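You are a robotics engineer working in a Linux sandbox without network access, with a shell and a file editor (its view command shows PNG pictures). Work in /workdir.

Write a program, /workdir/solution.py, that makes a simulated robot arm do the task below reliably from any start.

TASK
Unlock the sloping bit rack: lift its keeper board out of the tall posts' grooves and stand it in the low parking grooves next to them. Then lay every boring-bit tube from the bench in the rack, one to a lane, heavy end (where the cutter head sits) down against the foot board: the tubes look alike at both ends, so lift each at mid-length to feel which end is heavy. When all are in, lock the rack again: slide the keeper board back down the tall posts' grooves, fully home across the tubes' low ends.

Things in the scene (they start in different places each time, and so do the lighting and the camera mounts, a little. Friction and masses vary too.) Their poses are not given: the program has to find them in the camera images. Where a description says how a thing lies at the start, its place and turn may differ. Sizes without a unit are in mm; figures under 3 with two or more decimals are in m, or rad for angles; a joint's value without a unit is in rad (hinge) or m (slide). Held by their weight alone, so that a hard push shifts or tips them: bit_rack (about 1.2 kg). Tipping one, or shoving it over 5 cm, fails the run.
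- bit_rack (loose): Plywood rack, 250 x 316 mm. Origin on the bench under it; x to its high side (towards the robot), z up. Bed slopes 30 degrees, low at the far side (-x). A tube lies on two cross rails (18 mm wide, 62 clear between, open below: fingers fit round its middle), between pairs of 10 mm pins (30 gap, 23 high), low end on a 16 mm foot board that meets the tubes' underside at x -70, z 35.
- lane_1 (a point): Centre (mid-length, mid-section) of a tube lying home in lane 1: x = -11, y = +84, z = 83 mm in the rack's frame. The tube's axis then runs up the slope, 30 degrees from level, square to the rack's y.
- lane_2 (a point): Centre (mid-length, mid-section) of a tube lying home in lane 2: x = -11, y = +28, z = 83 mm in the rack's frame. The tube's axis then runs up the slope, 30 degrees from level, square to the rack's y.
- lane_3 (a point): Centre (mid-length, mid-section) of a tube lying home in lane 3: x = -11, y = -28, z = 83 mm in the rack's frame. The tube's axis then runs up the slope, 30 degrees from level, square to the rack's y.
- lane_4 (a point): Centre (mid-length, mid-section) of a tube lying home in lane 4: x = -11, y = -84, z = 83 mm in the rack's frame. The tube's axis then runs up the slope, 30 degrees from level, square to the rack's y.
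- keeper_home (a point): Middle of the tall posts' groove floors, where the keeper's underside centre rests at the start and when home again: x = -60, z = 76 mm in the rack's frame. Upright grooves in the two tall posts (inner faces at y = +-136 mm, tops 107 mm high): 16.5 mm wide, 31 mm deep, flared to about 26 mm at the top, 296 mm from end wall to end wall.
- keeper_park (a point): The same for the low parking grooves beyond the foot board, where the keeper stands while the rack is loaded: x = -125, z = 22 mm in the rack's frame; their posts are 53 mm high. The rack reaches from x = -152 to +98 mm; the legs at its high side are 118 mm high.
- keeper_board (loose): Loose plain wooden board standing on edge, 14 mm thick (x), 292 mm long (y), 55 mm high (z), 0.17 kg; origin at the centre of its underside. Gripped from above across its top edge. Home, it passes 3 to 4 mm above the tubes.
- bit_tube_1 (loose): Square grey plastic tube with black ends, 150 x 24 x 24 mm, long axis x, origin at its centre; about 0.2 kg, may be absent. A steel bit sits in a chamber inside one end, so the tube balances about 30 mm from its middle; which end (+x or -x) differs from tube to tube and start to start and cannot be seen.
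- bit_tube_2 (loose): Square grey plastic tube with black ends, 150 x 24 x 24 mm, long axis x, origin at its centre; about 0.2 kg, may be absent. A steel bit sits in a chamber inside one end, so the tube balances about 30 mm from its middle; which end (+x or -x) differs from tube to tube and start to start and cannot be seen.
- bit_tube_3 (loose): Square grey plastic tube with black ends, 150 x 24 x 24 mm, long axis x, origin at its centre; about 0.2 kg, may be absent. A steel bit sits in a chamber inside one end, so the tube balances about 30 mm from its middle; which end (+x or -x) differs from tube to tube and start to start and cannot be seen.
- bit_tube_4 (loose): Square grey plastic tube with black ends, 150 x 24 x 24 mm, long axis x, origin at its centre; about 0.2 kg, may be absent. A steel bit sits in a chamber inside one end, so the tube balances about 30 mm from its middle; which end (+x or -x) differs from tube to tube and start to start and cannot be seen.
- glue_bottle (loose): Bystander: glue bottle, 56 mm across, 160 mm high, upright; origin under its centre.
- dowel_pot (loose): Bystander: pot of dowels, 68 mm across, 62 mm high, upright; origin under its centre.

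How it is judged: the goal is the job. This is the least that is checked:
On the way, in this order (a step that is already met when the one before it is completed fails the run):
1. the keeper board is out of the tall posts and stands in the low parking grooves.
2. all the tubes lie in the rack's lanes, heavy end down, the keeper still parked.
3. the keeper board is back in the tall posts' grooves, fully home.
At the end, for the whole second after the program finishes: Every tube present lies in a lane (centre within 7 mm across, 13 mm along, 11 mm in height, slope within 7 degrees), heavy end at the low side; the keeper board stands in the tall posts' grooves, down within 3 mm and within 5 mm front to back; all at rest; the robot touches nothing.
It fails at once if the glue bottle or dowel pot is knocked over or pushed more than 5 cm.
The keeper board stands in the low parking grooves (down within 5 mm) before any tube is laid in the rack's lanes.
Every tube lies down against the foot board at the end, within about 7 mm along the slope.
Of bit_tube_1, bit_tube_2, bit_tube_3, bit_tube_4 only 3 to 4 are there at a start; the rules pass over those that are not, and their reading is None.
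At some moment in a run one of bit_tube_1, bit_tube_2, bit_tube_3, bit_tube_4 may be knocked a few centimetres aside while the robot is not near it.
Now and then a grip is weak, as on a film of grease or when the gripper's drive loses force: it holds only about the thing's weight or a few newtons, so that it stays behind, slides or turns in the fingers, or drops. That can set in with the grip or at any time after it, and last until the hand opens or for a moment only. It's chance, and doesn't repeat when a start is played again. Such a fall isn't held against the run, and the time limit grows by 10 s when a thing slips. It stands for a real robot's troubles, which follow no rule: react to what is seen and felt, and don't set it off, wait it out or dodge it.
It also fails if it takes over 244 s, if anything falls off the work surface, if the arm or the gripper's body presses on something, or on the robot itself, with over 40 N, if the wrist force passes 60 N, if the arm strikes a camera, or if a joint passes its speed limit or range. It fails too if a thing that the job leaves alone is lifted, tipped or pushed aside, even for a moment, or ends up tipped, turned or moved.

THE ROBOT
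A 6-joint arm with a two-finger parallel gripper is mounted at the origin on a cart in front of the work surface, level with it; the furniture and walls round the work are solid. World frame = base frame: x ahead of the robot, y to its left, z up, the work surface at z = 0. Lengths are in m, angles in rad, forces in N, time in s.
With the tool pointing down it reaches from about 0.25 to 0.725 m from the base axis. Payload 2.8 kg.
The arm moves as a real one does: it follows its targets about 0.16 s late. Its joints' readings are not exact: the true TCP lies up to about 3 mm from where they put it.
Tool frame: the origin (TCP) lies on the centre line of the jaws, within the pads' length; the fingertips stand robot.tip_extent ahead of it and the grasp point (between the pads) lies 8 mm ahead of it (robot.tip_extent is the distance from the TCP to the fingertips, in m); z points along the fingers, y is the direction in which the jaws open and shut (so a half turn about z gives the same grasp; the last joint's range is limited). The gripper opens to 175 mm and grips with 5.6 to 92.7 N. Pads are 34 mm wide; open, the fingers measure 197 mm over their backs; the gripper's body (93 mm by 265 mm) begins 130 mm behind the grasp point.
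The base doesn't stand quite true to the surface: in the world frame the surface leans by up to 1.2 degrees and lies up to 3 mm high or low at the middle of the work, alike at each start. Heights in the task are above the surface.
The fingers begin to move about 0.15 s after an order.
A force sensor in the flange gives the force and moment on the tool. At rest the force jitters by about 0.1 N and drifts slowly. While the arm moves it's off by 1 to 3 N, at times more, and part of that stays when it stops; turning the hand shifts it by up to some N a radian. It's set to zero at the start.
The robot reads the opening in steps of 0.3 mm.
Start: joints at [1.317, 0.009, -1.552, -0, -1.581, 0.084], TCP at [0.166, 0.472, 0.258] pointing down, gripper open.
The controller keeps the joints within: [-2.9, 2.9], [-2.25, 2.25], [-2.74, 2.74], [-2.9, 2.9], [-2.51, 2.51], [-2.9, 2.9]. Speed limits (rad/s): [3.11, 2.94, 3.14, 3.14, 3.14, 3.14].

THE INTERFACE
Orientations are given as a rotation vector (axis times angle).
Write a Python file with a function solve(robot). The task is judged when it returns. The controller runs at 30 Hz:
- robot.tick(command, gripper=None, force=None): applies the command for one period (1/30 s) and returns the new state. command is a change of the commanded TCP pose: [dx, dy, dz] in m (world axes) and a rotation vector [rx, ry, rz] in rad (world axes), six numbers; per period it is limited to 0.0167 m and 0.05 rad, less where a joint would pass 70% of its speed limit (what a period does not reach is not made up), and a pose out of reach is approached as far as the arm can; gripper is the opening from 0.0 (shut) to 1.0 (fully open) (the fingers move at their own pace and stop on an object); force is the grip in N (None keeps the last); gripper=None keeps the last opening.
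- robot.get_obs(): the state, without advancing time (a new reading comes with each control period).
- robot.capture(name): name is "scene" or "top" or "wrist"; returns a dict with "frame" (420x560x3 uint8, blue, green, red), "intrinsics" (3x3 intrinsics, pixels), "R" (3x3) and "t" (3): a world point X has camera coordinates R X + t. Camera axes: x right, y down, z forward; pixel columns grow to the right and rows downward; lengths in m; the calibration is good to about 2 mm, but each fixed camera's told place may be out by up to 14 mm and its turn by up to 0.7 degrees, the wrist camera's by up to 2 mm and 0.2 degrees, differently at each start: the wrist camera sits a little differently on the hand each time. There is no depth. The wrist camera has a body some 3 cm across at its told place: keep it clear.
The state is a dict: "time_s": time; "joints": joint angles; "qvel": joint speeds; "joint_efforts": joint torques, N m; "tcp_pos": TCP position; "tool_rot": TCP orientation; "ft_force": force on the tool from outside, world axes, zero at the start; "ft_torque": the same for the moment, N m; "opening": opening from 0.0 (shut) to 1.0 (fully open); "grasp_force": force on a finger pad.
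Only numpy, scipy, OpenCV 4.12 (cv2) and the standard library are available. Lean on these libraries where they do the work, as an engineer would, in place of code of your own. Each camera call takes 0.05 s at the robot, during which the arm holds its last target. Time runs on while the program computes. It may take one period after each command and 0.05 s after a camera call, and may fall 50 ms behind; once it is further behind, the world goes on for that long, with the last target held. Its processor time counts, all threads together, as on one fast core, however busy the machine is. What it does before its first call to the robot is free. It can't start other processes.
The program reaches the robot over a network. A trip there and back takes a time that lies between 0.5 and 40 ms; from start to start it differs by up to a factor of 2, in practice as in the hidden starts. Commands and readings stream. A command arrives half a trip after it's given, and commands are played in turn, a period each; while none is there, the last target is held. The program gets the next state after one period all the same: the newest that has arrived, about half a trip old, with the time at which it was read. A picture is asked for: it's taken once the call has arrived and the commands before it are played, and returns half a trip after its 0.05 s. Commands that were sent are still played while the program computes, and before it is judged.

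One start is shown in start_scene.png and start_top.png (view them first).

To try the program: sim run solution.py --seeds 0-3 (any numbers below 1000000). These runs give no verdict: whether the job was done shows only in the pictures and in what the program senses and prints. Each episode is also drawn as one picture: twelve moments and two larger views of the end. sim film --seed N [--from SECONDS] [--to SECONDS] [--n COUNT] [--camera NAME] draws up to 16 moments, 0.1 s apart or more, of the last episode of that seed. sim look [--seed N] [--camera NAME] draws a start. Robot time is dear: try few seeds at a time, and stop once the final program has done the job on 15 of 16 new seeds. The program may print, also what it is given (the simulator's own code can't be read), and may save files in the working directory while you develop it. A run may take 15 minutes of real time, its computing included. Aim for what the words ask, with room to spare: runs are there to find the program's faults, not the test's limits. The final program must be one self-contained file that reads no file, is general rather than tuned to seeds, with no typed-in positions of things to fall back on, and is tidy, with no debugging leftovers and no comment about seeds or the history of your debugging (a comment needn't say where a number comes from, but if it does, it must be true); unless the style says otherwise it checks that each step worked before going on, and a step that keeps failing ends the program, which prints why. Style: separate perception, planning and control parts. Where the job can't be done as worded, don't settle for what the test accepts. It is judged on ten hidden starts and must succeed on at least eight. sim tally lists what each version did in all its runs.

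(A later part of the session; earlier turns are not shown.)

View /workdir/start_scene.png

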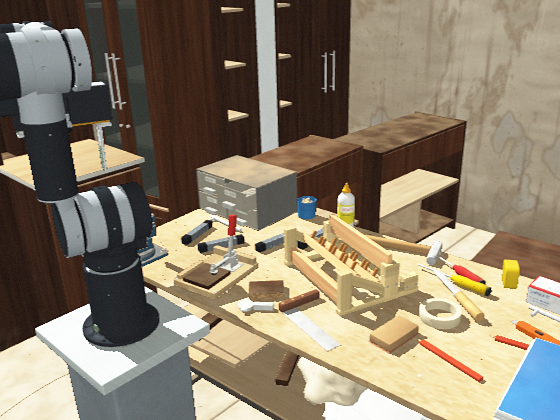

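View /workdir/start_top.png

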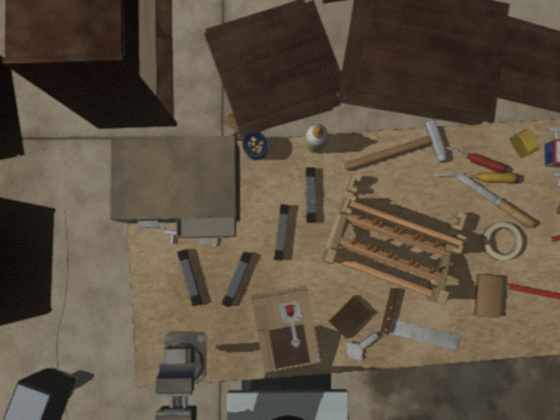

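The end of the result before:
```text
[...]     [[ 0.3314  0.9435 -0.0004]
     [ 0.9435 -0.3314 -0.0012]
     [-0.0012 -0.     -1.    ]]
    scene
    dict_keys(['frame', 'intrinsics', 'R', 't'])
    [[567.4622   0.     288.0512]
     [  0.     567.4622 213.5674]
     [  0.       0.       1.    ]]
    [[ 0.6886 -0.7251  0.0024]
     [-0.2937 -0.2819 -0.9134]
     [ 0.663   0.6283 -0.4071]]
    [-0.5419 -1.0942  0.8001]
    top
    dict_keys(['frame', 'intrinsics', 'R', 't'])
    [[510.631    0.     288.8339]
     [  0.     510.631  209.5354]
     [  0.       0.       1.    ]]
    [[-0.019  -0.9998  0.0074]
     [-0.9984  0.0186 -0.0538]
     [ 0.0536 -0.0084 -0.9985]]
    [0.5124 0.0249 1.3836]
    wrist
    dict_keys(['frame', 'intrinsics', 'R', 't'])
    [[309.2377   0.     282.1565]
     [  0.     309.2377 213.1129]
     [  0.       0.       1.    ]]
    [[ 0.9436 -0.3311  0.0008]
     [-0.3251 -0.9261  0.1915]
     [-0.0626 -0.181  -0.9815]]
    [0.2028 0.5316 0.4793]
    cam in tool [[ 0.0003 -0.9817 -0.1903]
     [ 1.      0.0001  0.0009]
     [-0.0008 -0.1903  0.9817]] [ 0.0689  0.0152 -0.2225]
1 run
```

```bash
cd /workdir; cat > base.py <<'E'
import numpy as np, cv2, pickle, time
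from scipy.spatial.transform import Rotation as Ro
np.set_printoptions(precision=4,suppress=True,linewidth=150)
def down(yaw,tilt=0):
    return Ro.from_euler('z',yaw)*Ro.from_euler('y',tilt)*Ro.from_euler('x',np.pi)
class A:
    def __init__(s,r):
        s.r=r; s.o=r.get_obs(); s.log=[s.o]; s.pics=[]; s.sync()
    def sync(s): s.p=np.array(s.o['tcp_pos']); s.R=Ro.from_rotvec(s.o['tool_rot'])
    def tick(s,c=np.zeros(6),**k): s.o=s.r.tick(c,**k); s.log.append(s.o)
    def wait(s,n,**k):
        for i in range(n): s.tick(**k)
    def move(s,p,R,v=.3,w=1.2,settle=12):
        d=np.array(p)-s.p; r=(R*s.R.inv()).as_rotvec()
        n=int(max(np.linalg.norm(d)/v,np.linalg.norm(r)/w,.25)*30*1.57)+1
        u=np.diff((1-np.cos(np.linspace(0,np.pi,n+1)))/2)
        for k in u: s.tick(np.r_[d*k,r*k])
        s.wait(settle); s.sync()
        print('t %.1f'%s.o['time_s'],'err',s.p-p,(R*s.R.inv()).magnitude().round(4),s.o['joints'],s.o['ft_force'],s.o['ft_torque'])
    def cap(s,n):
        c=dict(s.r.capture(n)); c['name']=n; c['obs']=s.o; s.pics.append(c); return c
    def save(s,f): pickle.dump((s.log,s.pics),open(f,'wb'))
E
cat base.py > p1.py; cat >> p1.py <<'E'
def solve(robot):
    a=A(robot); a.cap('top'); a.cap('scene')
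    for p,y,t in [((.36,.25,.22),.3,0),((.48,.08,.22),0,0),((.46,-.22,.22),-.35,0),((.50,-.25,.16),-.35,0),((.52,-.25,.2),-.35+1.57,0),((.52,-.25,.2),-.35-1.57,0),((.52,-.25,.2),-.35,0),((.52,-.25,.18),-.35,.52),((.56,-.28,.18),-.35,.52),((.46,-.22,.2),-.1,-.3)]:
        a.move(p,down(y,t)); a.cap('wrist')
    a.save('d/p1.pk')
E
sim run p1.py --seeds 2; python3 -c "
import pickle,cv2,numpy as np
L,P=pickle.load(open('d/p1.pk','rb'))
I=[p['frame'] for p in P]
cv2.imwrite('m.png',np.vstack([np.hstack(I[i:i+3]) for i in (0,3,6,9)]))
cv2.imwrite('a.png',cv2.resize(I[4][:300],None,fx=3,fy=3,interpolation=cv2.INTER_CUBIC))"
```

View /workdir/m.png

View /workdir/a.png

```text
seed 2: stopped at 2.09 s: the program stopped with an error, or used up its computing time (2.09 s)
  peaks (forces smoothed over 0.04 s; joint_speed as a share of its limit): {'wrist_N': 1.23, 'joint_speed': 0.2}
  printed:
    Traceback (most recent call last):
      File "/workdir/p1.py", line 26, in solve
        a.move(p,down(y,t)); a.cap('wrist')
        ~~~~~~^^^^^^^^^^^^^
      File "/workdir/p1.py", line 19, in move
        print('t %.1f'%s.o['time_s'],'err',s.p-p,(R*s.R.inv()).magnitude().round(4),s.o['joints'],s.o['ft_force'],s.o['ft_torque'])
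                                                 ^^^^^^^^^^^^^^^^^^^^^^^^^^^^^^^
    AttributeError: 'float' object has no attribute 'round'
seed 2 drawn, picture: /workdir/pics/film_2_2.png
1 run
Traceback (most recent call last):
  File "<string>", line 3, in <module>
    L,P=pickle.load(open('d/p1.pk','rb'))
                    ~~~~^^^^^^^^^^^^^^^^
FileNotFoundError: [Errno 2] No such file or directory: 'd/p1.pk'
```

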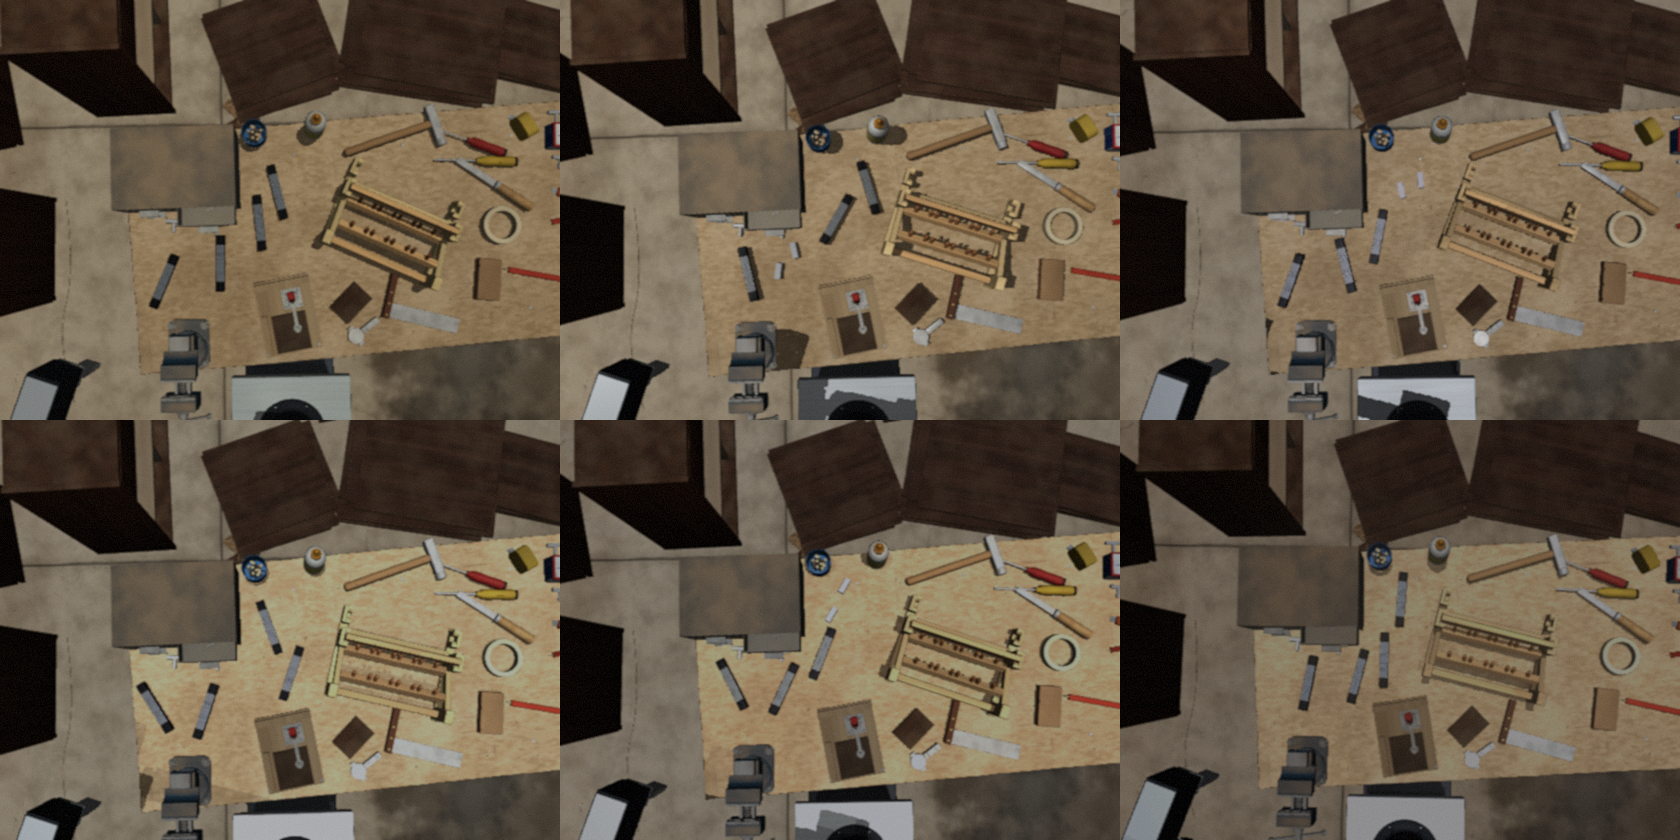

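```text
The path /workdir/a.png does not exist. Please provide a valid path.
```

```bash
cd /workdir; sed -i 's/(R\*s.R.inv()).magnitude().round(4)/round((R*s.R.inv()).magnitude(),4)/' base.py p1.py
sim run p1.py --seeds 2; python3 -c "
import pickle,cv2,numpy as np
L,P=pickle.load(open('d/p1.pk','rb'))
I=[p['frame'] for p in P]
cv2.imwrite('m.png',np.vstack([np.hstack(I[i:i+3]) for i in (0,3,6,9)]))
cv2.imwrite('a.png',cv2.resize(I[4][:300],None,fx=3,fy=3,interpolation=cv2.INTER_CUBIC))"
```

View /workdir/m.png

View /workdir/a.png

```text
seed 2: ran (21.27 s)
  peaks (forces smoothed over 0.04 s; joint_speed as a share of its limit): {'wrist_N': 2.64, 'joint_speed': 0.7}
  printed:
    t 2.1 err [-0.0005  0.0006  0.0005] 0.0013 [ 0.7042 -0.1678 -1.7933  0.0001 -1.5152  0.4032] [-1.291  -0.992  -0.0347] [-0.0021 -0.0208 -0.0201]
    t 3.6 err [ 0.0003 -0.0001  0.0002] 0.001 [ 0.2515 -0.0263 -1.6624 -0.0009 -1.5052  0.2517] [-1.8567 -1.4563 -0.001 ] [-0.0018 -0.0223 -0.0212]
    t 5.7 err [ 0.0005 -0.0001  0.0002] 0.001 [-0.3636  0.0401 -1.5955 -0.0004 -1.5052 -0.0138] [-2.4897 -0.7297  0.2266] [-0.0025 -0.036  -0.0288]
    t 6.6 err [-0.0004 -0.     -0.0003] 0.0021 [-0.3897  0.2006 -1.5443  0.0007 -1.3985 -0.0388] [-3.1452 -1.147  -0.1219] [-0.0151 -0.0445 -0.0366]
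    t 9.2 err [ 0.0004 -0.0005  0.0003] 0.0017 [-0.3769  0.2361 -1.4205  0.001  -1.4839 -1.5962] [ 0.2751 -0.9382 -0.3478] [-0.0126 -0.0055 -0.0083]
    t 13.8 err [-0.0003  0.0007 -0.0003] 0.0013 [-0.3754  0.2337 -1.4245  0.001  -1.483   1.5438] [-2.8572  1.488   0.0112] [-0.0318 -0.0421 -0.0036]
    t 16.3 err [0.0007 0.0003 0.0008] 0.0035 [-0.3754  0.2334 -1.4226  0.001  -1.4824 -0.0266] [-1.8263 -1.1118 -0.3385] [-0.0069 -0.0222 -0.0192]
    t 17.4 err [-0.0012 -0.0015 -0.0018] 0.0036 [-0.372   0.8905 -0.6731 -0.0119 -2.1009 -0.0232] [-2.1087 -1.3941 -1.2458] [-0.3314 -0.9746 -0.0166]
    t 18.3 err [0.     0.0038 0.0019] 0.0042 [-0.3803  1.2646 -0.056  -0.0245 -2.339  -0.0462] [-1.6007 -0.3127  0.929 ] [-0.3277 -0.9351 -0.0214]
    t 19.9 err [ 0.0035 -0.0046 -0.0002] 0.0336 [-0.4382 -0.2108 -1.8908  0.0961 -1.2101 -0.3504] [-2.0324 -1.3227 -0.4921] [ 0.0444  0.5115 -0.0256]
seed 2 drawn, picture: /workdir/pics/film_3_2.png
1 run
```

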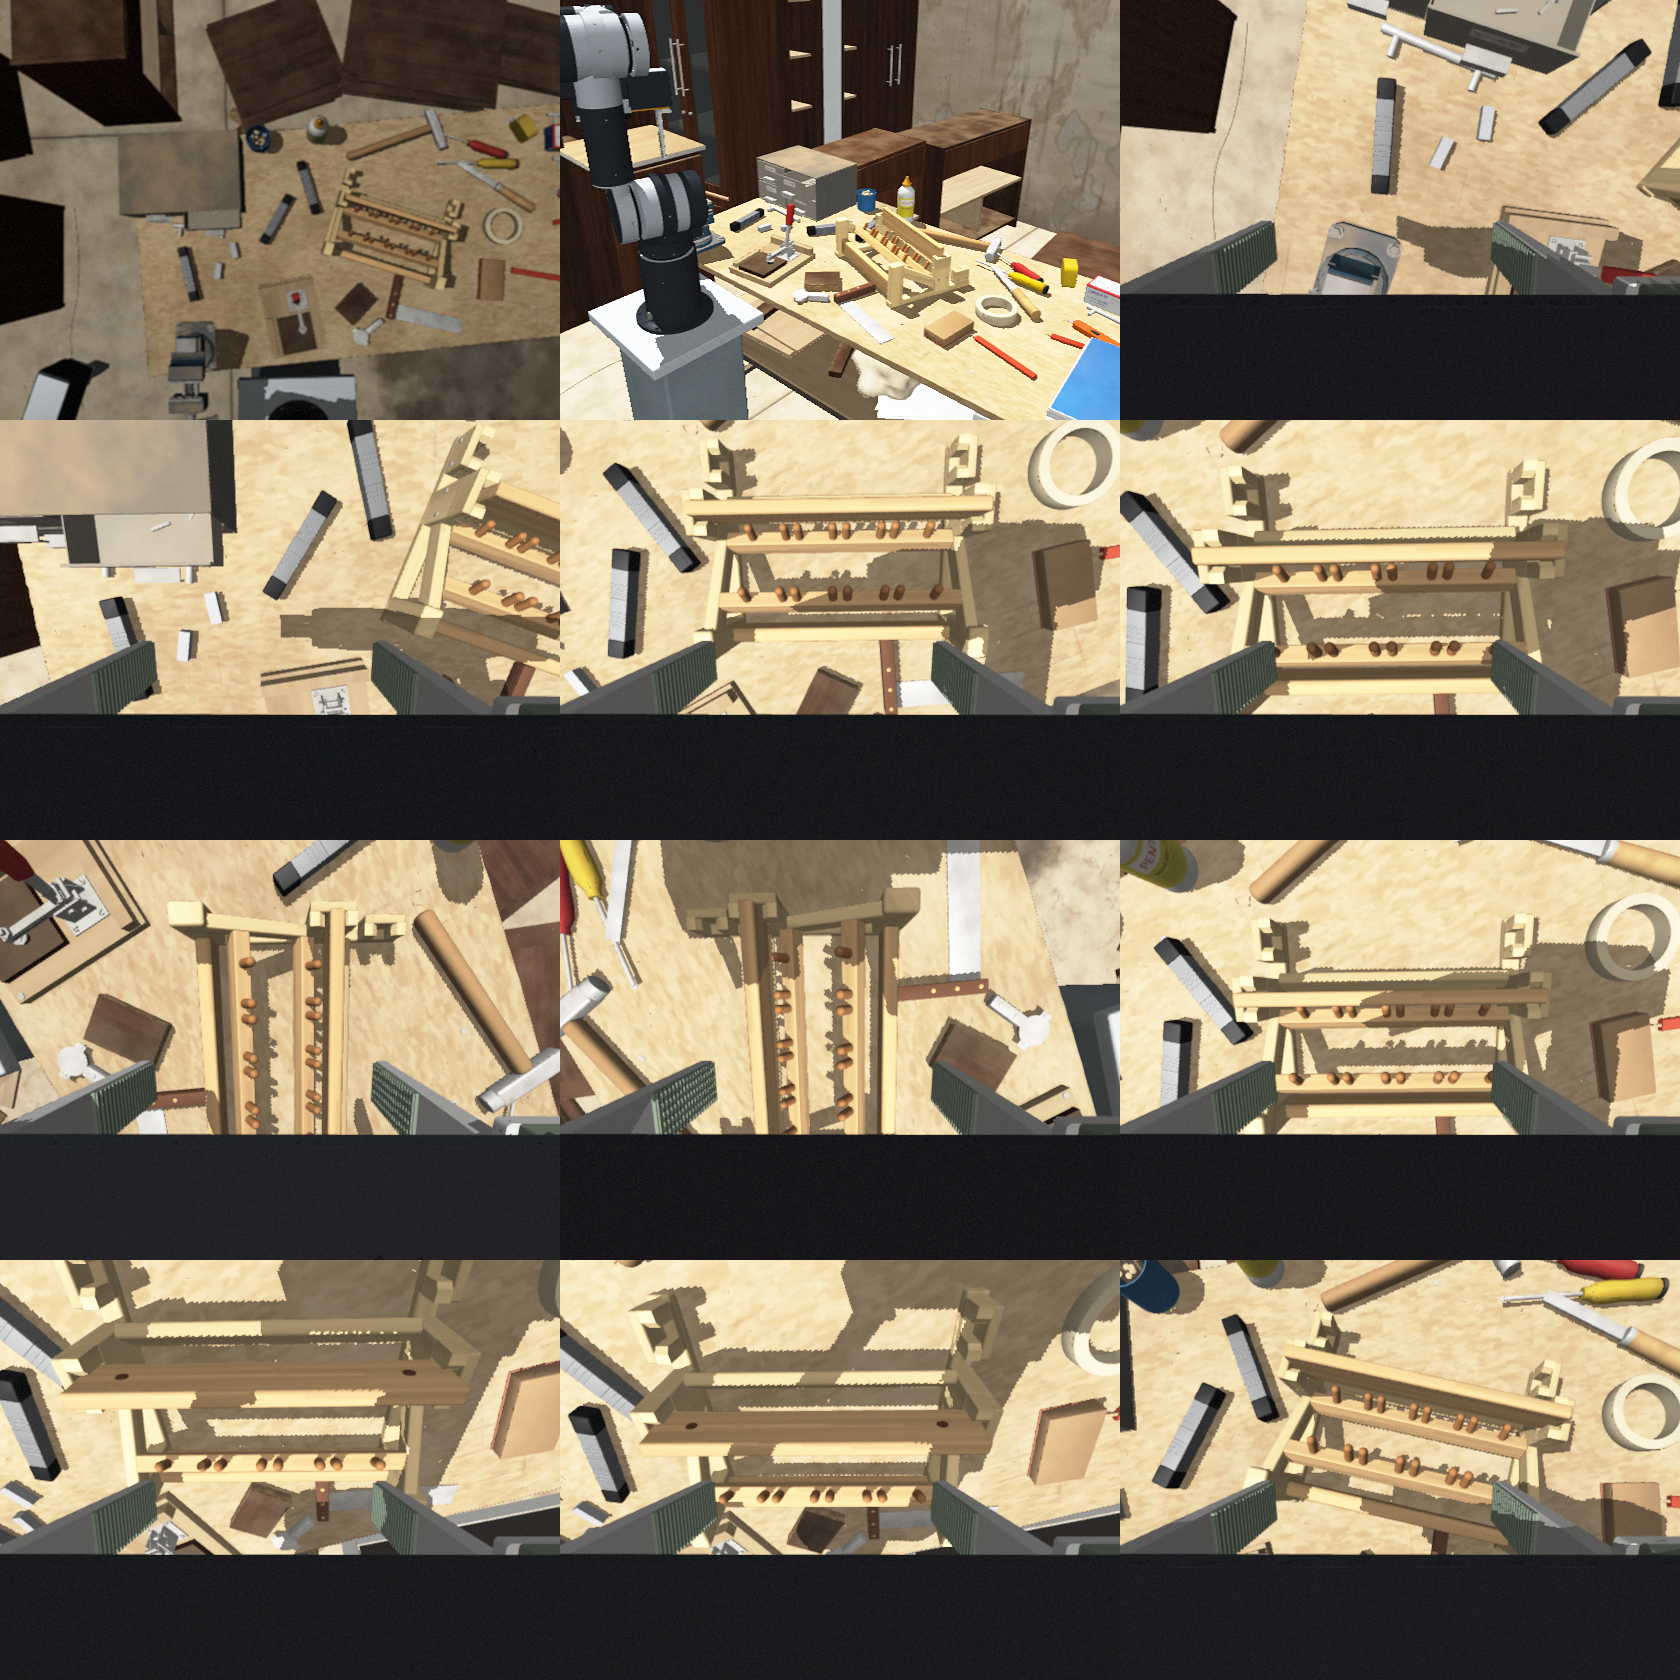

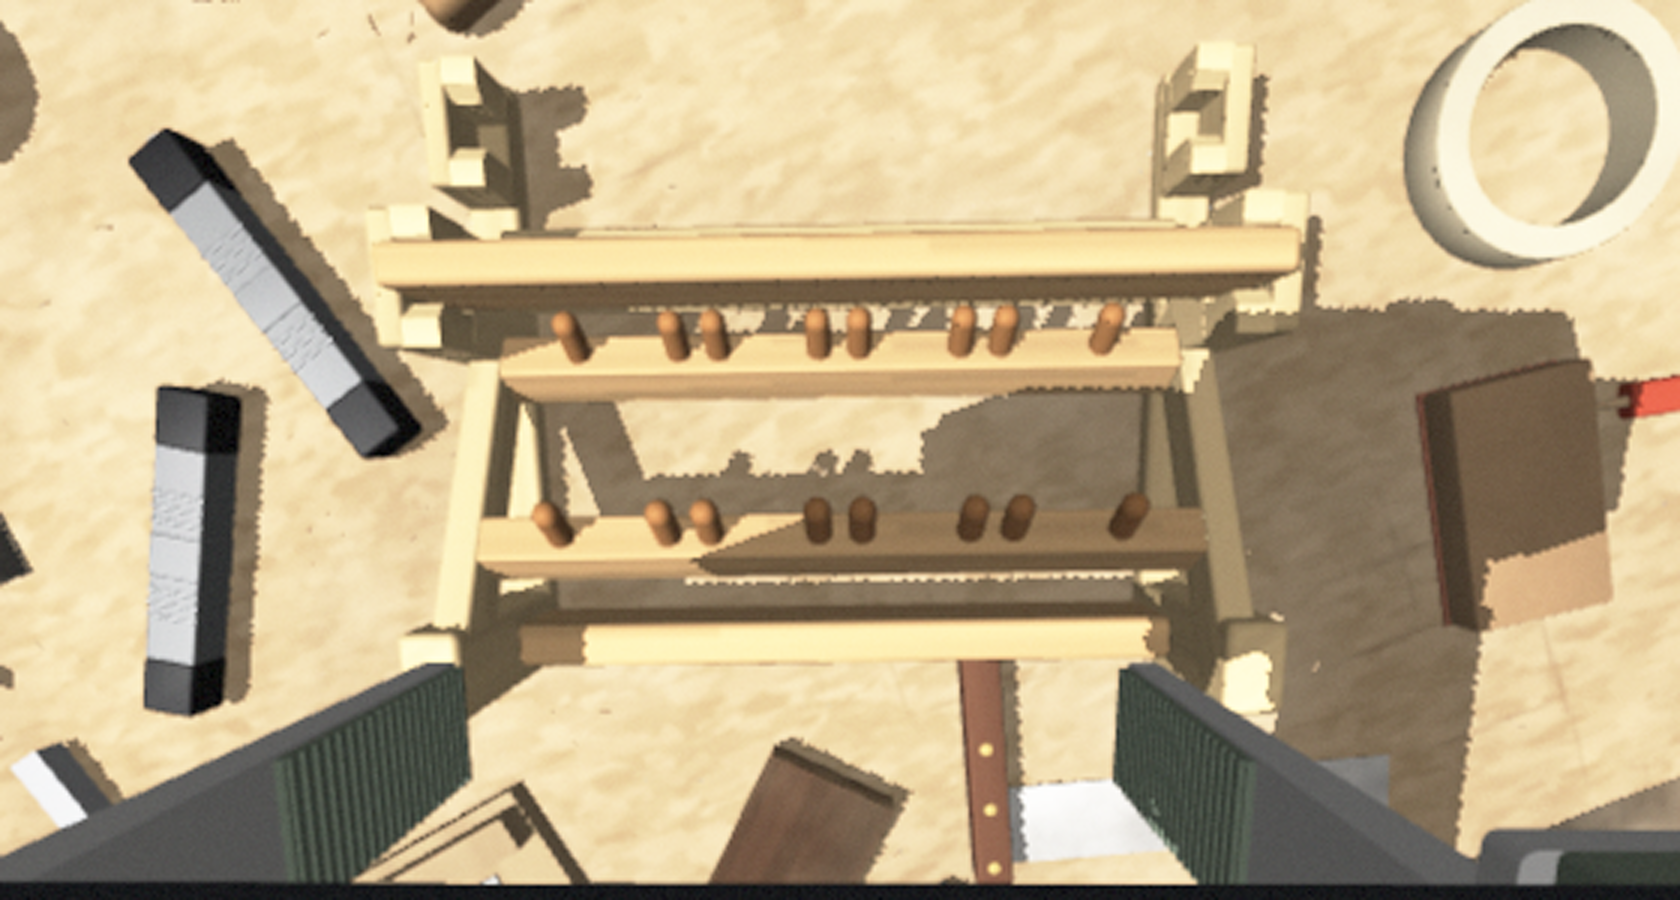

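```bash
cd /workdir; cat > kin.py <<'E'
import pickle,numpy as np
from scipy.spatial.transform import Rotation as Ro
from scipy.optimize import least_squares
np.set_printoptions(precision=4,suppress=True,linewidth=150)
L,P=pickle.load(open('d/p1.pk','rb'))
Q=np.array([o['joints'] for o in L]);X=np.array([o['tcp_pos'] for o in L]);R=Ro.from_rotvec([o['tool_rot'] for o in L])
import itertools
for s in itertools.product([1,-1],repeat=5):
    s=np.r_[1,s]; Rs=[];r=Ro.identity()
    for i,ax in enumerate('zyyzyz'):
        r=r*Ro.from_euler(ax,s[i]*Q[:,i]);Rs.append(r)
    d=r.inv()*R; e=(d*d.mean().inv()).magnitude().max()
    if e<.05:
        print(s,e,d.mean().as_matrix())
        M=[r.as_matrix() for r in Rs]
        cols=[(0,2),(0,0),(0,1),(1,2),(1,0),(2,2),(2,0),(3,1),(4,2),(4,0),(5,0),(5,1)]
        A=np.stack([M[i][:,:,j].ravel() for i,j in cols],1)
        x=np.linalg.lstsq(A,X.ravel(),rcond=None)[0];print(list(zip(cols,x.round(4))),abs(A@x-X.ravel()).max())
print(np.array([np.r_[o['time_s'],o['tcp_pos'],o['ft_force'],o['ft_torque']] for o in L[30:65]]))
import cv2
I=[]
for k in (4,5,8,6):
    f=P[k]['frame'][:295].astype(np.float32)+2
    b,g,r=cv2.split(cv2.GaussianBlur(f,(0,0),.7))
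    I.append(np.hstack([np.clip((r-g)/r*600,0,255),np.clip((r-b)/r*300+50,0,255),g]))
cv2.imwrite('m.png',np.vstack(I))
E
python3 kin.py
```

View /workdir/m.png

```text
[ 1  1 -1  1 -1  1] 1.1482549336395865e-15 [[-1. -0.  0.]
 [ 0. -1. -0.]
 [ 0.  0.  1.]]
[((0, 2), np.float64(0.289)), ((0, 0), np.float64(0.0)), ((0, 1), np.float64(0.0087)), ((1, 2), np.float64(0.3514)), ((1, 0), np.float64(-0.0)), ((2, 2), np.float64(0.4953)), ((2, 0), np.float64(0.0)), ((3, 1), np.float64(-0.0504)), ((4, 2), np.float64(0.3879)), ((4, 0), np.float64(-0.0)), ((5, 0), np.float64(-0.0)), ((5, 1), np.float64(-0.0))] 9.992007221626409e-16
[[ 1.1167  0.2728  0.3497  0.2378  0.024  -0.7718  0.8582 -0.0061 -0.0226 -0.0187]
 [ 1.15    0.2792  0.3424  0.2366 -1.1503 -1.6984  1.9396 -0.018  -0.0246 -0.0132]
 [ 1.1833  0.2855  0.3352  0.2354 -2.2952 -2.1254 -1.0284 -0.0304 -0.0326 -0.0273]
 [ 1.2167  0.2917  0.3281  0.2342 -1.9615 -2.1296  0.2857 -0.0255 -0.0325 -0.0198]
 [ 1.25    0.2977  0.3212  0.2331 -0.8759 -1.4949 -0.9533 -0.0325 -0.0356 -0.0175]
 [ 1.2833  0.3036  0.3144  0.232  -0.742  -3.2143 -0.0842 -0.0353 -0.0452 -0.0276]
 [ 1.3167  0.3094  0.3079  0.2309 -1.6091 -3.0247 -0.683  -0.0439 -0.0491 -0.0333]
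 [ 1.35    0.3149  0.3015  0.2298 -2.0999 -1.4776 -1.6385 -0.0583 -0.0519 -0.0298]
 [ 1.3833  0.3202  0.2954  0.2288 -0.5311 -1.7789 -1.9413 -0.0501 -0.0549 -0.0254]
 [ 1.4167  0.3252  0.2896  0.2278  0.5112 -2.6093 -3.2204 -0.0418 -0.0629 -0.0256]
 [ 1.45    0.3299  0.2842  0.2269 -0.5561 -0.9506 -1.8713 -0.0566 -0.073  -0.0313]
 [ 1.4833  0.3344  0.279   0.2261  0.2864 -1.7938 -1.926  -0.0648 -0.0754 -0.0356]
 [ 1.5167  0.3385  0.2743  0.2256  0.639  -0.7402 -1.0787 -0.0801 -0.0803 -0.0282]
 [ 1.55    0.3423  0.2699  0.2252 -0.3671 -1.0151 -1.0357 -0.069  -0.0795 -0.0313]
 [ 1.5833  0.3458  0.2659  0.2249 -1.0961 -0.507  -0.1702 -0.0808 -0.0817 -0.0414]
 [ 1.6167  0.3489  0.2624  0.2246 -0.1101 -1.3221 -0.9904 -0.0876 -0.0788 -0.0438]
 [ 1.65    0.3517  0.2593  0.2244 -0.9578 -1.7327  0.1766 -0.1025 -0.0837 -0.0383]
 [ 1.6833  0.354   0.2567  0.224  -1.0016 -1.9731 -0.4218 -0.0987 -0.0853 -0.0418]
 [ 1.7167  0.3559  0.2546  0.2235 -0.6742 -1.8504 -0.9957 -0.0968 -0.0855 -0.0333]
 [ 1.75    0.3573  0.253   0.223  -0.768  -2.4449 -0.5195 -0.0883 -0.0882 -0.0434]
 [ 1.7833  0.3583  0.2519  0.2224 -0.8048 -1.1159 -0.7145 -0.0839 -0.0773 -0.0379]
 [ 1.8167  0.3589  0.2512  0.2219 -0.695  -1.0417 -0.7786 -0.0528 -0.0681 -0.0357]
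 [ 1.85    0.3592  0.2508  0.2216 -0.9487 -1.2849 -0.6818 -0.0384 -0.0488 -0.0333]
 [ 1.8833  0.3594  0.2506  0.2212 -0.9907 -1.2765 -0.0696 -0.0267 -0.0373 -0.0269]
 [ 1.9167  0.3594  0.2506  0.221  -1.399  -1.0425  0.2958 -0.0167 -0.023  -0.0201]
 [ 1.95    0.3594  0.2506  0.2208 -1.5157 -0.8621  0.0478 -0.0066 -0.0172 -0.0253]
 [ 1.9833  0.3594  0.2506  0.2207 -1.3011 -0.5748  0.2417 -0.0054 -0.0169 -0.0184]
 [ 2.0167  0.3595  0.2506  0.2206 -1.466  -0.7061  0.1667 -0.0075 -0.0238 -0.0175]
 [ 2.05    0.3595  0.2506  0.2205 -0.9539 -0.97    0.1895 -0.0032 -0.0224 -0.0243]
 [ 2.0833  0.3595  0.2506  0.2205 -1.291  -0.992  -0.0347 -0.0021 -0.0208 -0.0201]
 [ 2.1833  0.3595  0.2506  0.2204 -1.0924 -0.8268  0.2858  0.0041 -0.0121 -0.0217]
 [ 2.2167  0.3595  0.2506  0.2203 -1.3886 -0.9076  0.2686 -0.0019 -0.0144 -0.0235]
 [ 2.25    0.3595  0.2506  0.2203 -1.8318 -0.9576  0.1616  0.0178 -0.0143 -0.0242]
 [ 2.2833  0.3596  0.2504  0.2203 -1.3413 -0.6491  0.2261  0.046   0.0166 -0.0187]
 [ 2.3167  0.3599  0.25    0.2203 -2.0738 -0.2364  0.4165  0.0726  0.0296 -0.022 ]]
[ WARN:0@0.021] global loadsave.cpp:1063 imwrite_ Unsupported depth image for selected encoder is fallbacked to CV_8U.
```

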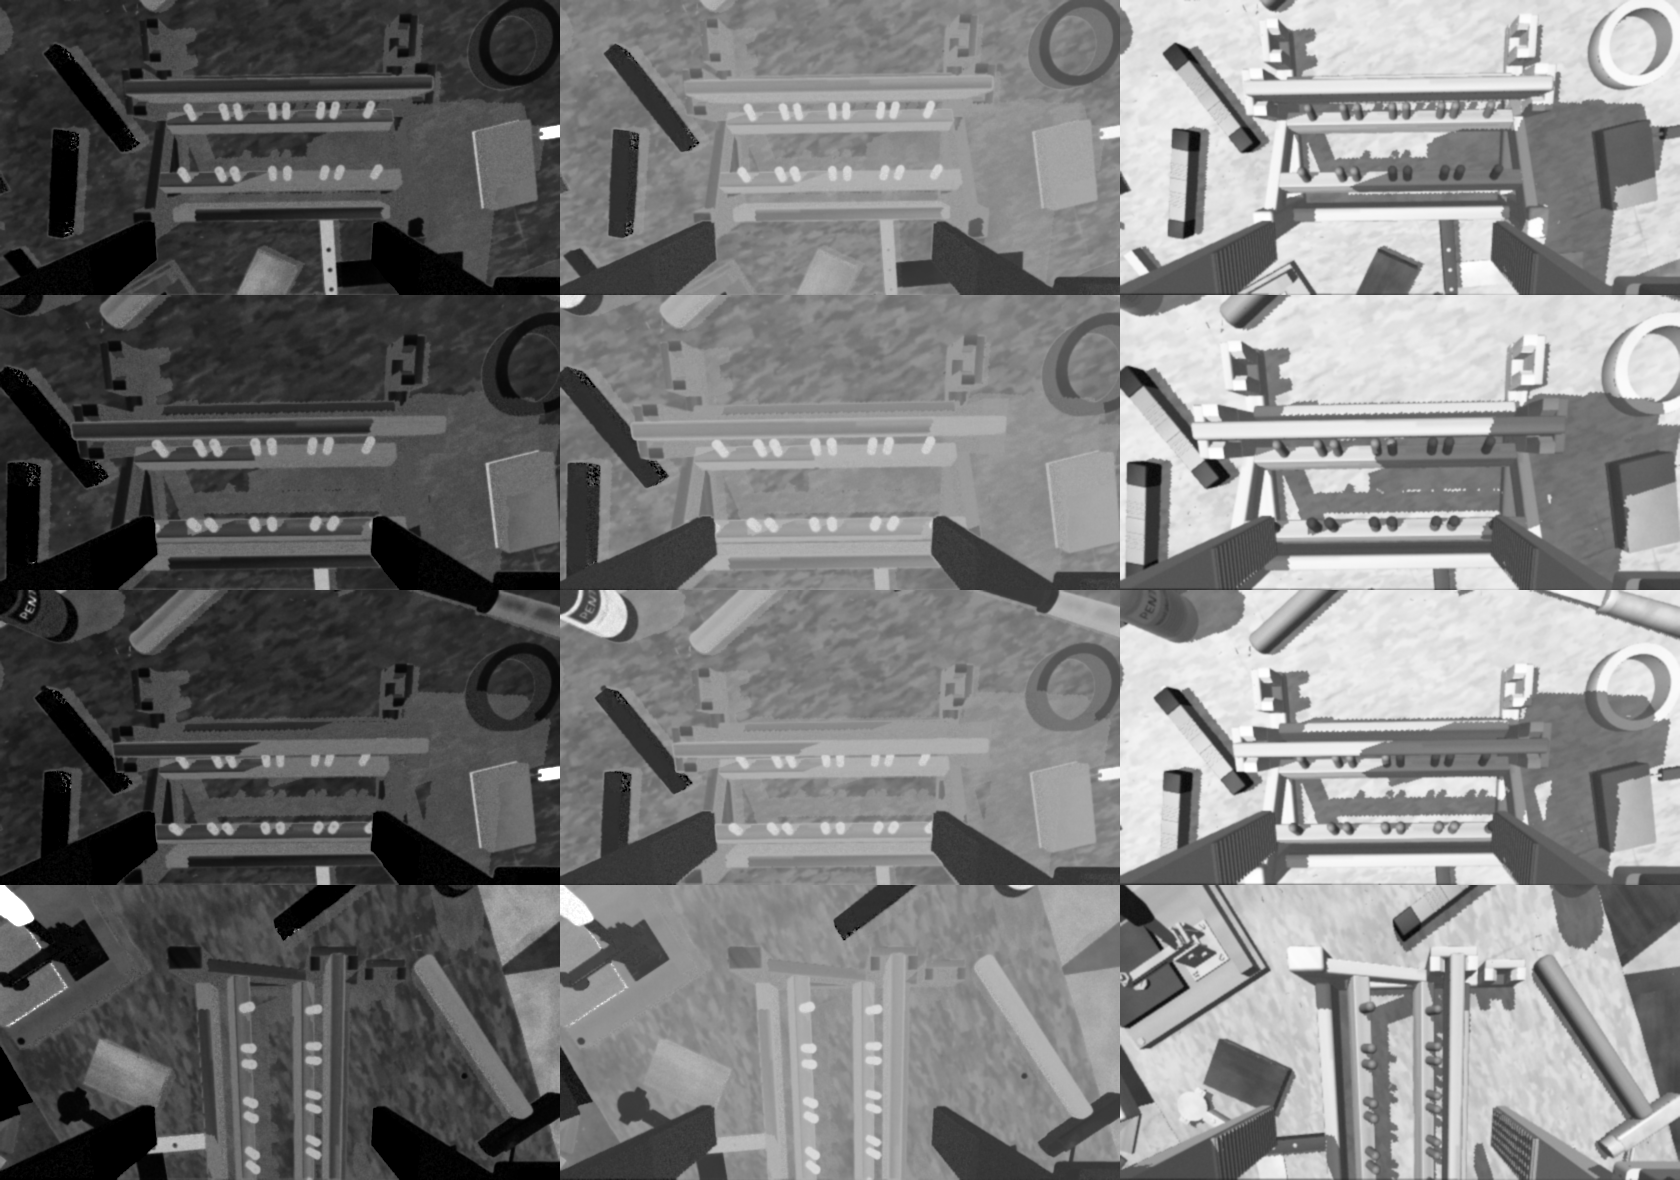

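```bash
cd /workdir; cat > pf.py <<'E'
import pickle,numpy as np,cv2
from scipy.spatial.transform import Rotation as Ro
from scipy.optimize import least_squares
np.set_printoptions(precision=4,suppress=True,linewidth=150)
L,P=pickle.load(open('d/p1.pk','rb'))
U=np.array([.8660,0,.5]);N=np.array([-.5,0,.866])
def pins(s1=.035,s2=.115,h=.0115): return np.array([np.array([-.07,y+d,.035])+s*U+h*N for s in(s1,s2) for y in(.084,.028,-.028,-.084) for d in(.02,-.02)])
def blobs(c):
    b,g,r=cv2.split(cv2.GaussianBlur(c['frame'][:293].astype(np.float32)+2,(0,0),.6))
    m=(((r-g)/r>.30)&((r-b)/r>.48)&(r>35)).astype(np.uint8)
    n,l,s,ce=cv2.connectedComponentsWithStats(m,connectivity=4)
    return ce[(s[:,4]>40)&(s[:,4]<300)]
def pr(c,X,k=0,d=np.zeros(6)):
    x=X@c['R'].T+c['t']; x=Ro.from_rotvec(d[3:]).apply(x)+d[:3];x=x[:,:2]/x[:,2:]; x=x*(1+k*(x**2).sum(1,keepdims=True));K=c['intrinsics'];return x*K[0,0]+K[:2,2]
def W(p,X): return Ro.from_euler('zyx',p[3:6]).apply(X)+p[:3]
B={k:blobs(P[k]) for k in range(4,12)}
uv=np.array([[570,337],[1107,328],[551,523],[1129,517]])/3
p=least_squares(lambda p:(pr(P[4],W(np.r_[p,0,0],pins()[[7,0,15,8]]))-uv).ravel(),[.5,-.25,0,2.8]).x;p=np.r_[p,0,0];print(p)
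M={}
for k in B:
    d=np.linalg.norm(pr(P[k],W(p,pins()))[:,None]-B[k],axis=2);i=np.where(d.min(1)<6)[0];M[k]=(i,B[k][d.argmin(1)[i]])
    r=least_squares(lambda q:(pr(P[k],W(np.r_[q,0,0],pins()[i]))-M[k][1]).ravel(),p[:4],loss='soft_l1',f_scale=.3);print(k,len(i),r.x,r.fun.std())
def f(q,mode):
    return np.concatenate([(pr(P[k],W(q,pins(.035,.115+q[6]*(mode>0))[M[k][0]]),q[7]*(mode>1),q[8:14]*(mode>2))-M[k][1]).ravel() for k in M]+[q[8:11]/.002*.5,q[11:14]/.003*.5])
for mode in range(4):
    r=least_squares(f,np.r_[p,np.zeros(8)],args=(mode,),loss='soft_l1',f_scale=.3);print(r.x,np.median(abs(r.fun)))
q=r.x
def box(lo,hi):
    C=np.array([[x,y,z] for x in(lo[0],hi[0]) for y in(lo[1],hi[1]) for z in(lo[2],hi[2])]);return [(C[i],C[j]) for i in range(8) for j in range(i) if bin(i^j).count('1')==1]
E=box((-.067,-.146,.076),(-.053,.146,.131))+box((-.133,-.148,.022),(-.117,.148,.053))
I=[]
for k in(4,6,10,11):
    im=cv2.resize(P[k]['frame'][:295,40:500],None,fx=2,fy=2,interpolation=cv2.INTER_CUBIC)
    for e in E:
        u=(pr(P[k],W(q,np.array(e)),q[7],q[8:])*2+.5).round().astype(int);cv2.line(im,tuple(u[0]),tuple(u[1]),(255,0,0),1)
    I.append(im)
cv2.imwrite('m.png',np.vstack([np.hstack(I[:2]),np.hstack(I[2:])]))
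for c in P[2:]:
    o=c['obs'];Rt=Ro.from_rotvec(o['tool_rot']).as_matrix();print(Rt.T@(-c['R'].T@c['t']-o['tcp_pos']),Ro.from_matrix(Rt.T@c['R'].T).as_rotvec(),c['intrinsics'][0])
E
python3 pf.py
```

View /workdir/m.png

```text
[ 0.5234 -0.2567  0.0048  2.805   0.      0.    ]
4 0 [ 0.5234 -0.2567  0.0048  2.805 ] nan
numpy/_core/_methods.py:222: RuntimeWarning: Degrees of freedom <= 0 for slice
  ret = _var(a, axis=axis, dtype=dtype, out=out, ddof=ddof,
numpy/_core/_methods.py:180: RuntimeWarning: invalid value encountered in divide
  arrmean = um.true_divide(arrmean, div, out=arrmean,
numpy/_core/_methods.py:214: RuntimeWarning: invalid value encountered in scalar divide
  ret = ret.dtype.type(ret / rcount)
Traceback (most recent call last):
  File "/workdir/pf.py", line 21, in <module>
    d=np.linalg.norm(pr(P[k],W(p,pins()))[:,None]-B[k],axis=2);i=np.where(d.min(1)<6)[0];M[k]=(i,B[k][d.argmin(1)[i]])
                                                                          ~~~~~^^^
ValueError: zero-size array to reduction operation minimum which has no identity
```

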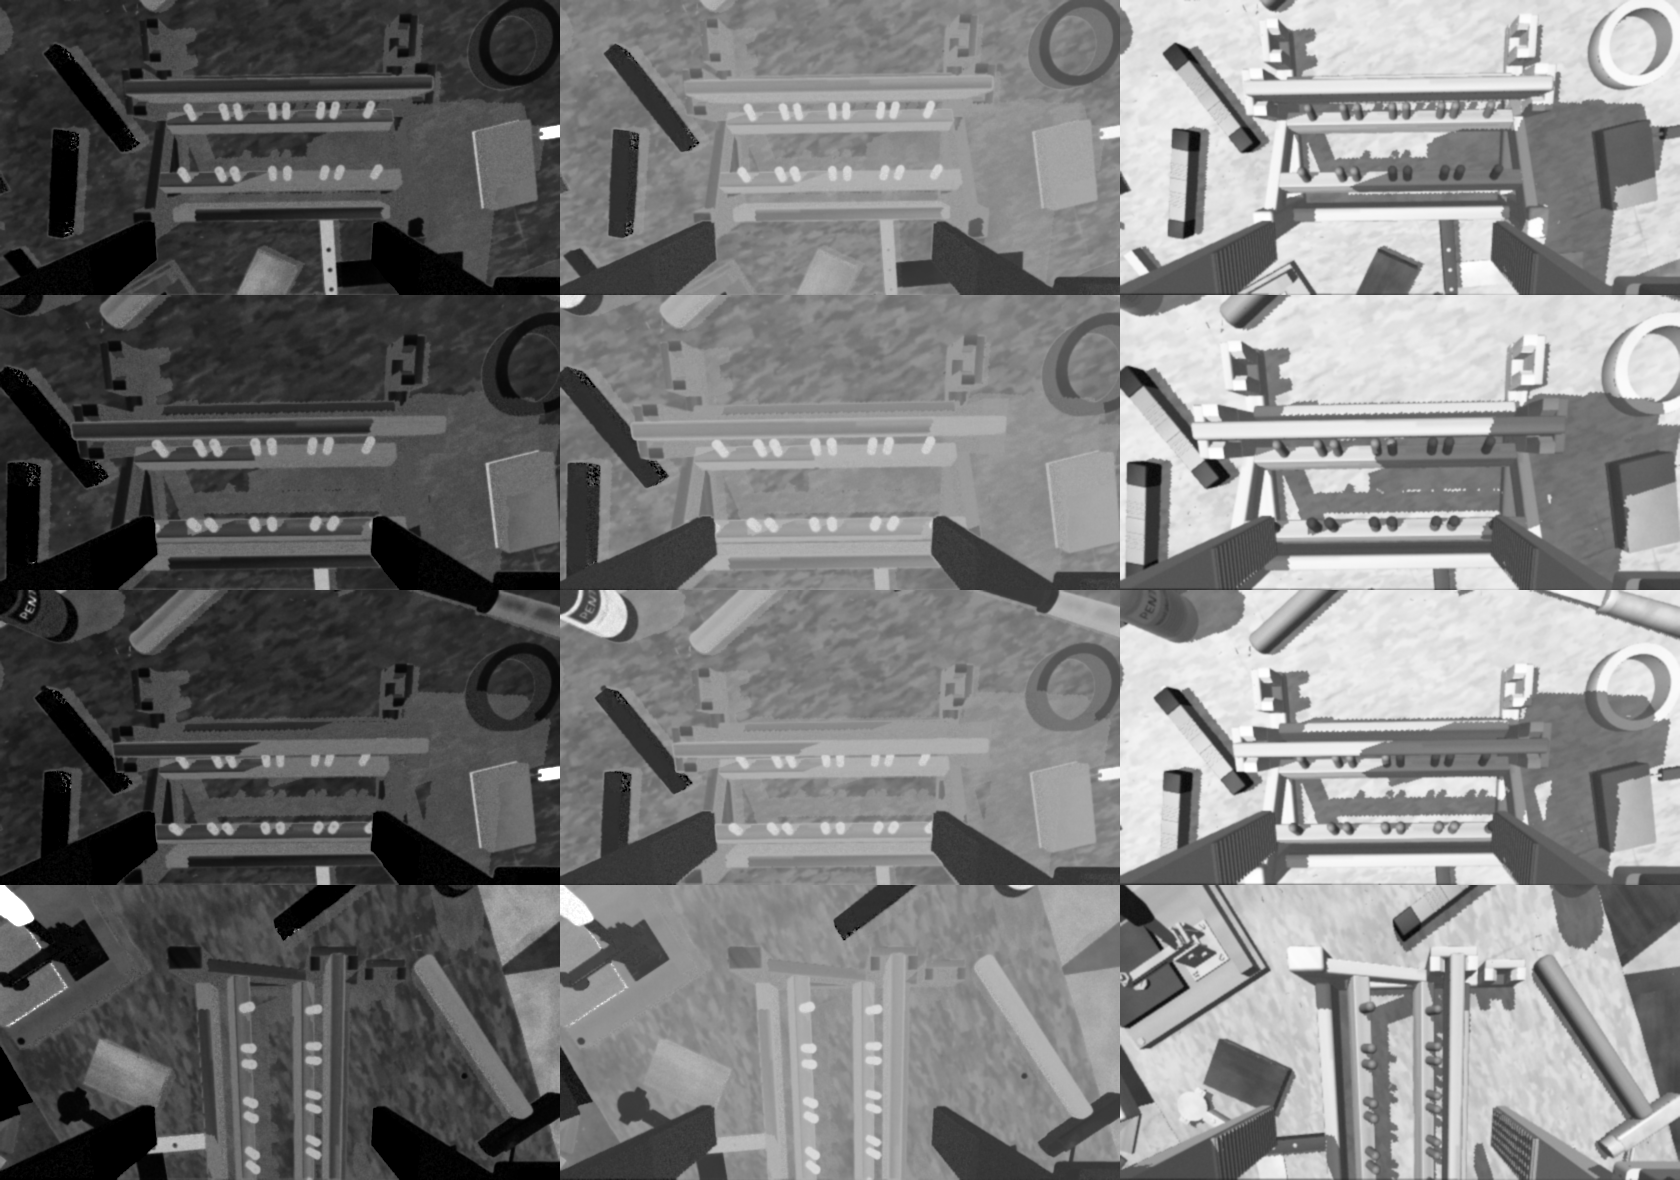

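```bash
cd /workdir; python3 -c "
import pickle,numpy as np,cv2
np.set_printoptions(precision=2,suppress=True,linewidth=200)
L,P=pickle.load(open('d/p1.pk','rb'))
for y in(112,174):
  f=P[4]['frame'][y,262:296].astype(float)+2;b,g,r=f.T;print(r,(r-g)/r,(r-b)/r,sep='\n')
for y in(140,180):
  f=P[4]['frame'][y,46:90].astype(float);b,g,r=f.T;print(r,g,b,sep='\n')
"
```

```text
[248. 247. 248. 246. 244. 241. 221. 174. 177. 168. 160. 148. 123.  94.  87. 123. 149. 151. 148. 158. 173. 176. 178. 170. 160. 146. 123.  85. 107. 149. 150. 150. 199. 244.]
[0.12 0.12 0.11 0.13 0.14 0.14 0.22 0.3  0.29 0.3  0.29 0.31 0.31 0.3  0.26 0.2  0.18 0.19 0.18 0.22 0.26 0.3  0.3  0.3  0.31 0.29 0.29 0.33 0.21 0.18 0.17 0.19 0.19 0.13]
[0.37 0.37 0.37 0.37 0.38 0.39 0.46 0.55 0.54 0.55 0.55 0.54 0.56 0.52 0.47 0.43 0.42 0.41 0.43 0.44 0.5  0.55 0.55 0.55 0.55 0.53 0.52 0.62 0.48 0.42 0.41 0.42 0.43 0.39]
[225. 226. 205. 152. 148. 140. 101.  81.  85.  89.  93.  93.  86.  79.  80. 118. 151. 151. 151. 153. 136.  88.  80.  84.  86.  89.  92.  84.  77.  98. 141. 150. 150. 153.]
[0.18 0.18 0.2  0.2  0.19 0.2  0.22 0.27 0.29 0.3  0.32 0.3  0.29 0.29 0.28 0.22 0.19 0.19 0.19 0.19 0.21 0.27 0.3  0.29 0.31 0.31 0.28 0.31 0.27 0.26 0.2  0.19 0.18 0.18]
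[0.42 0.42 0.43 0.41 0.42 0.43 0.5  0.52 0.54 0.57 0.58 0.53 0.52 0.54 0.5  0.45 0.43 0.41 0.42 0.41 0.43 0.55 0.55 0.55 0.55 0.53 0.5  0.55 0.52 0.48 0.43 0.42 0.42 0.42]
[246. 245. 245. 245. 245. 223.  62.  82.  83.  83.  87.  85.  86.  85.  92.  91.  91.  95.  95.  96.  96.  92.  64.  27.  18.   9.  19.  15.  10.  13.  14.  12.  15.  26.  90. 139. 136. 138. 137.
 137. 136. 134. 191. 243.]
[230. 227. 228. 226. 228. 195.  63.  82.  82.  83.  87.  84.  86.  85.  93.  90.  92.  93.  93.  93.  97.  91.  66.  25.  18.   9.  20.  19.   9.  11.  15.  15.   9.  27.  77. 121. 118. 119. 120.
 118. 118. 117. 166. 225.]
[188. 185. 184. 183. 184. 155.  63.  81.  83.  84.  86.  86.  89.  85.  94.  90.  93.  95.  95.  97.  95.  93.  65.  27.  19.   3.  18.  16.  14.  17.  12.  14.  12.  24.  63.  96.  93.  94.  95.
  95.  95.  92. 131. 180.]
[249. 248. 247. 241. 215. 214. 216. 214. 217. 218. 217. 221. 223. 221. 216. 208. 200. 194. 196. 199. 158.  72.  51.  54.  51.  49.  50.  46.  48.  50.  47.  74. 120. 134. 132. 132. 133. 136. 136.
 164. 225. 244. 244. 244.]
[234. 233. 231. 226. 210. 216. 217. 214. 217. 218. 218. 221. 224. 221. 218. 210. 200. 194. 197. 200. 160.  72.  51.  53.  53.  49.  52.  47.  48.  50.  47.  68. 106. 117. 115. 114. 117. 117. 118.
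 142. 198. 225. 227. 225.]
[195. 194. 188. 192. 203. 216. 219. 216. 219. 219. 219. 221. 224. 221. 219. 210. 202. 195. 198. 201. 160.  74.  51.  54.  53.  50.  50.  46.  49.  51.  47.  60.  85.  90.  90.  90.  91.  94.  92.
 113. 157. 181. 183. 181.]
```

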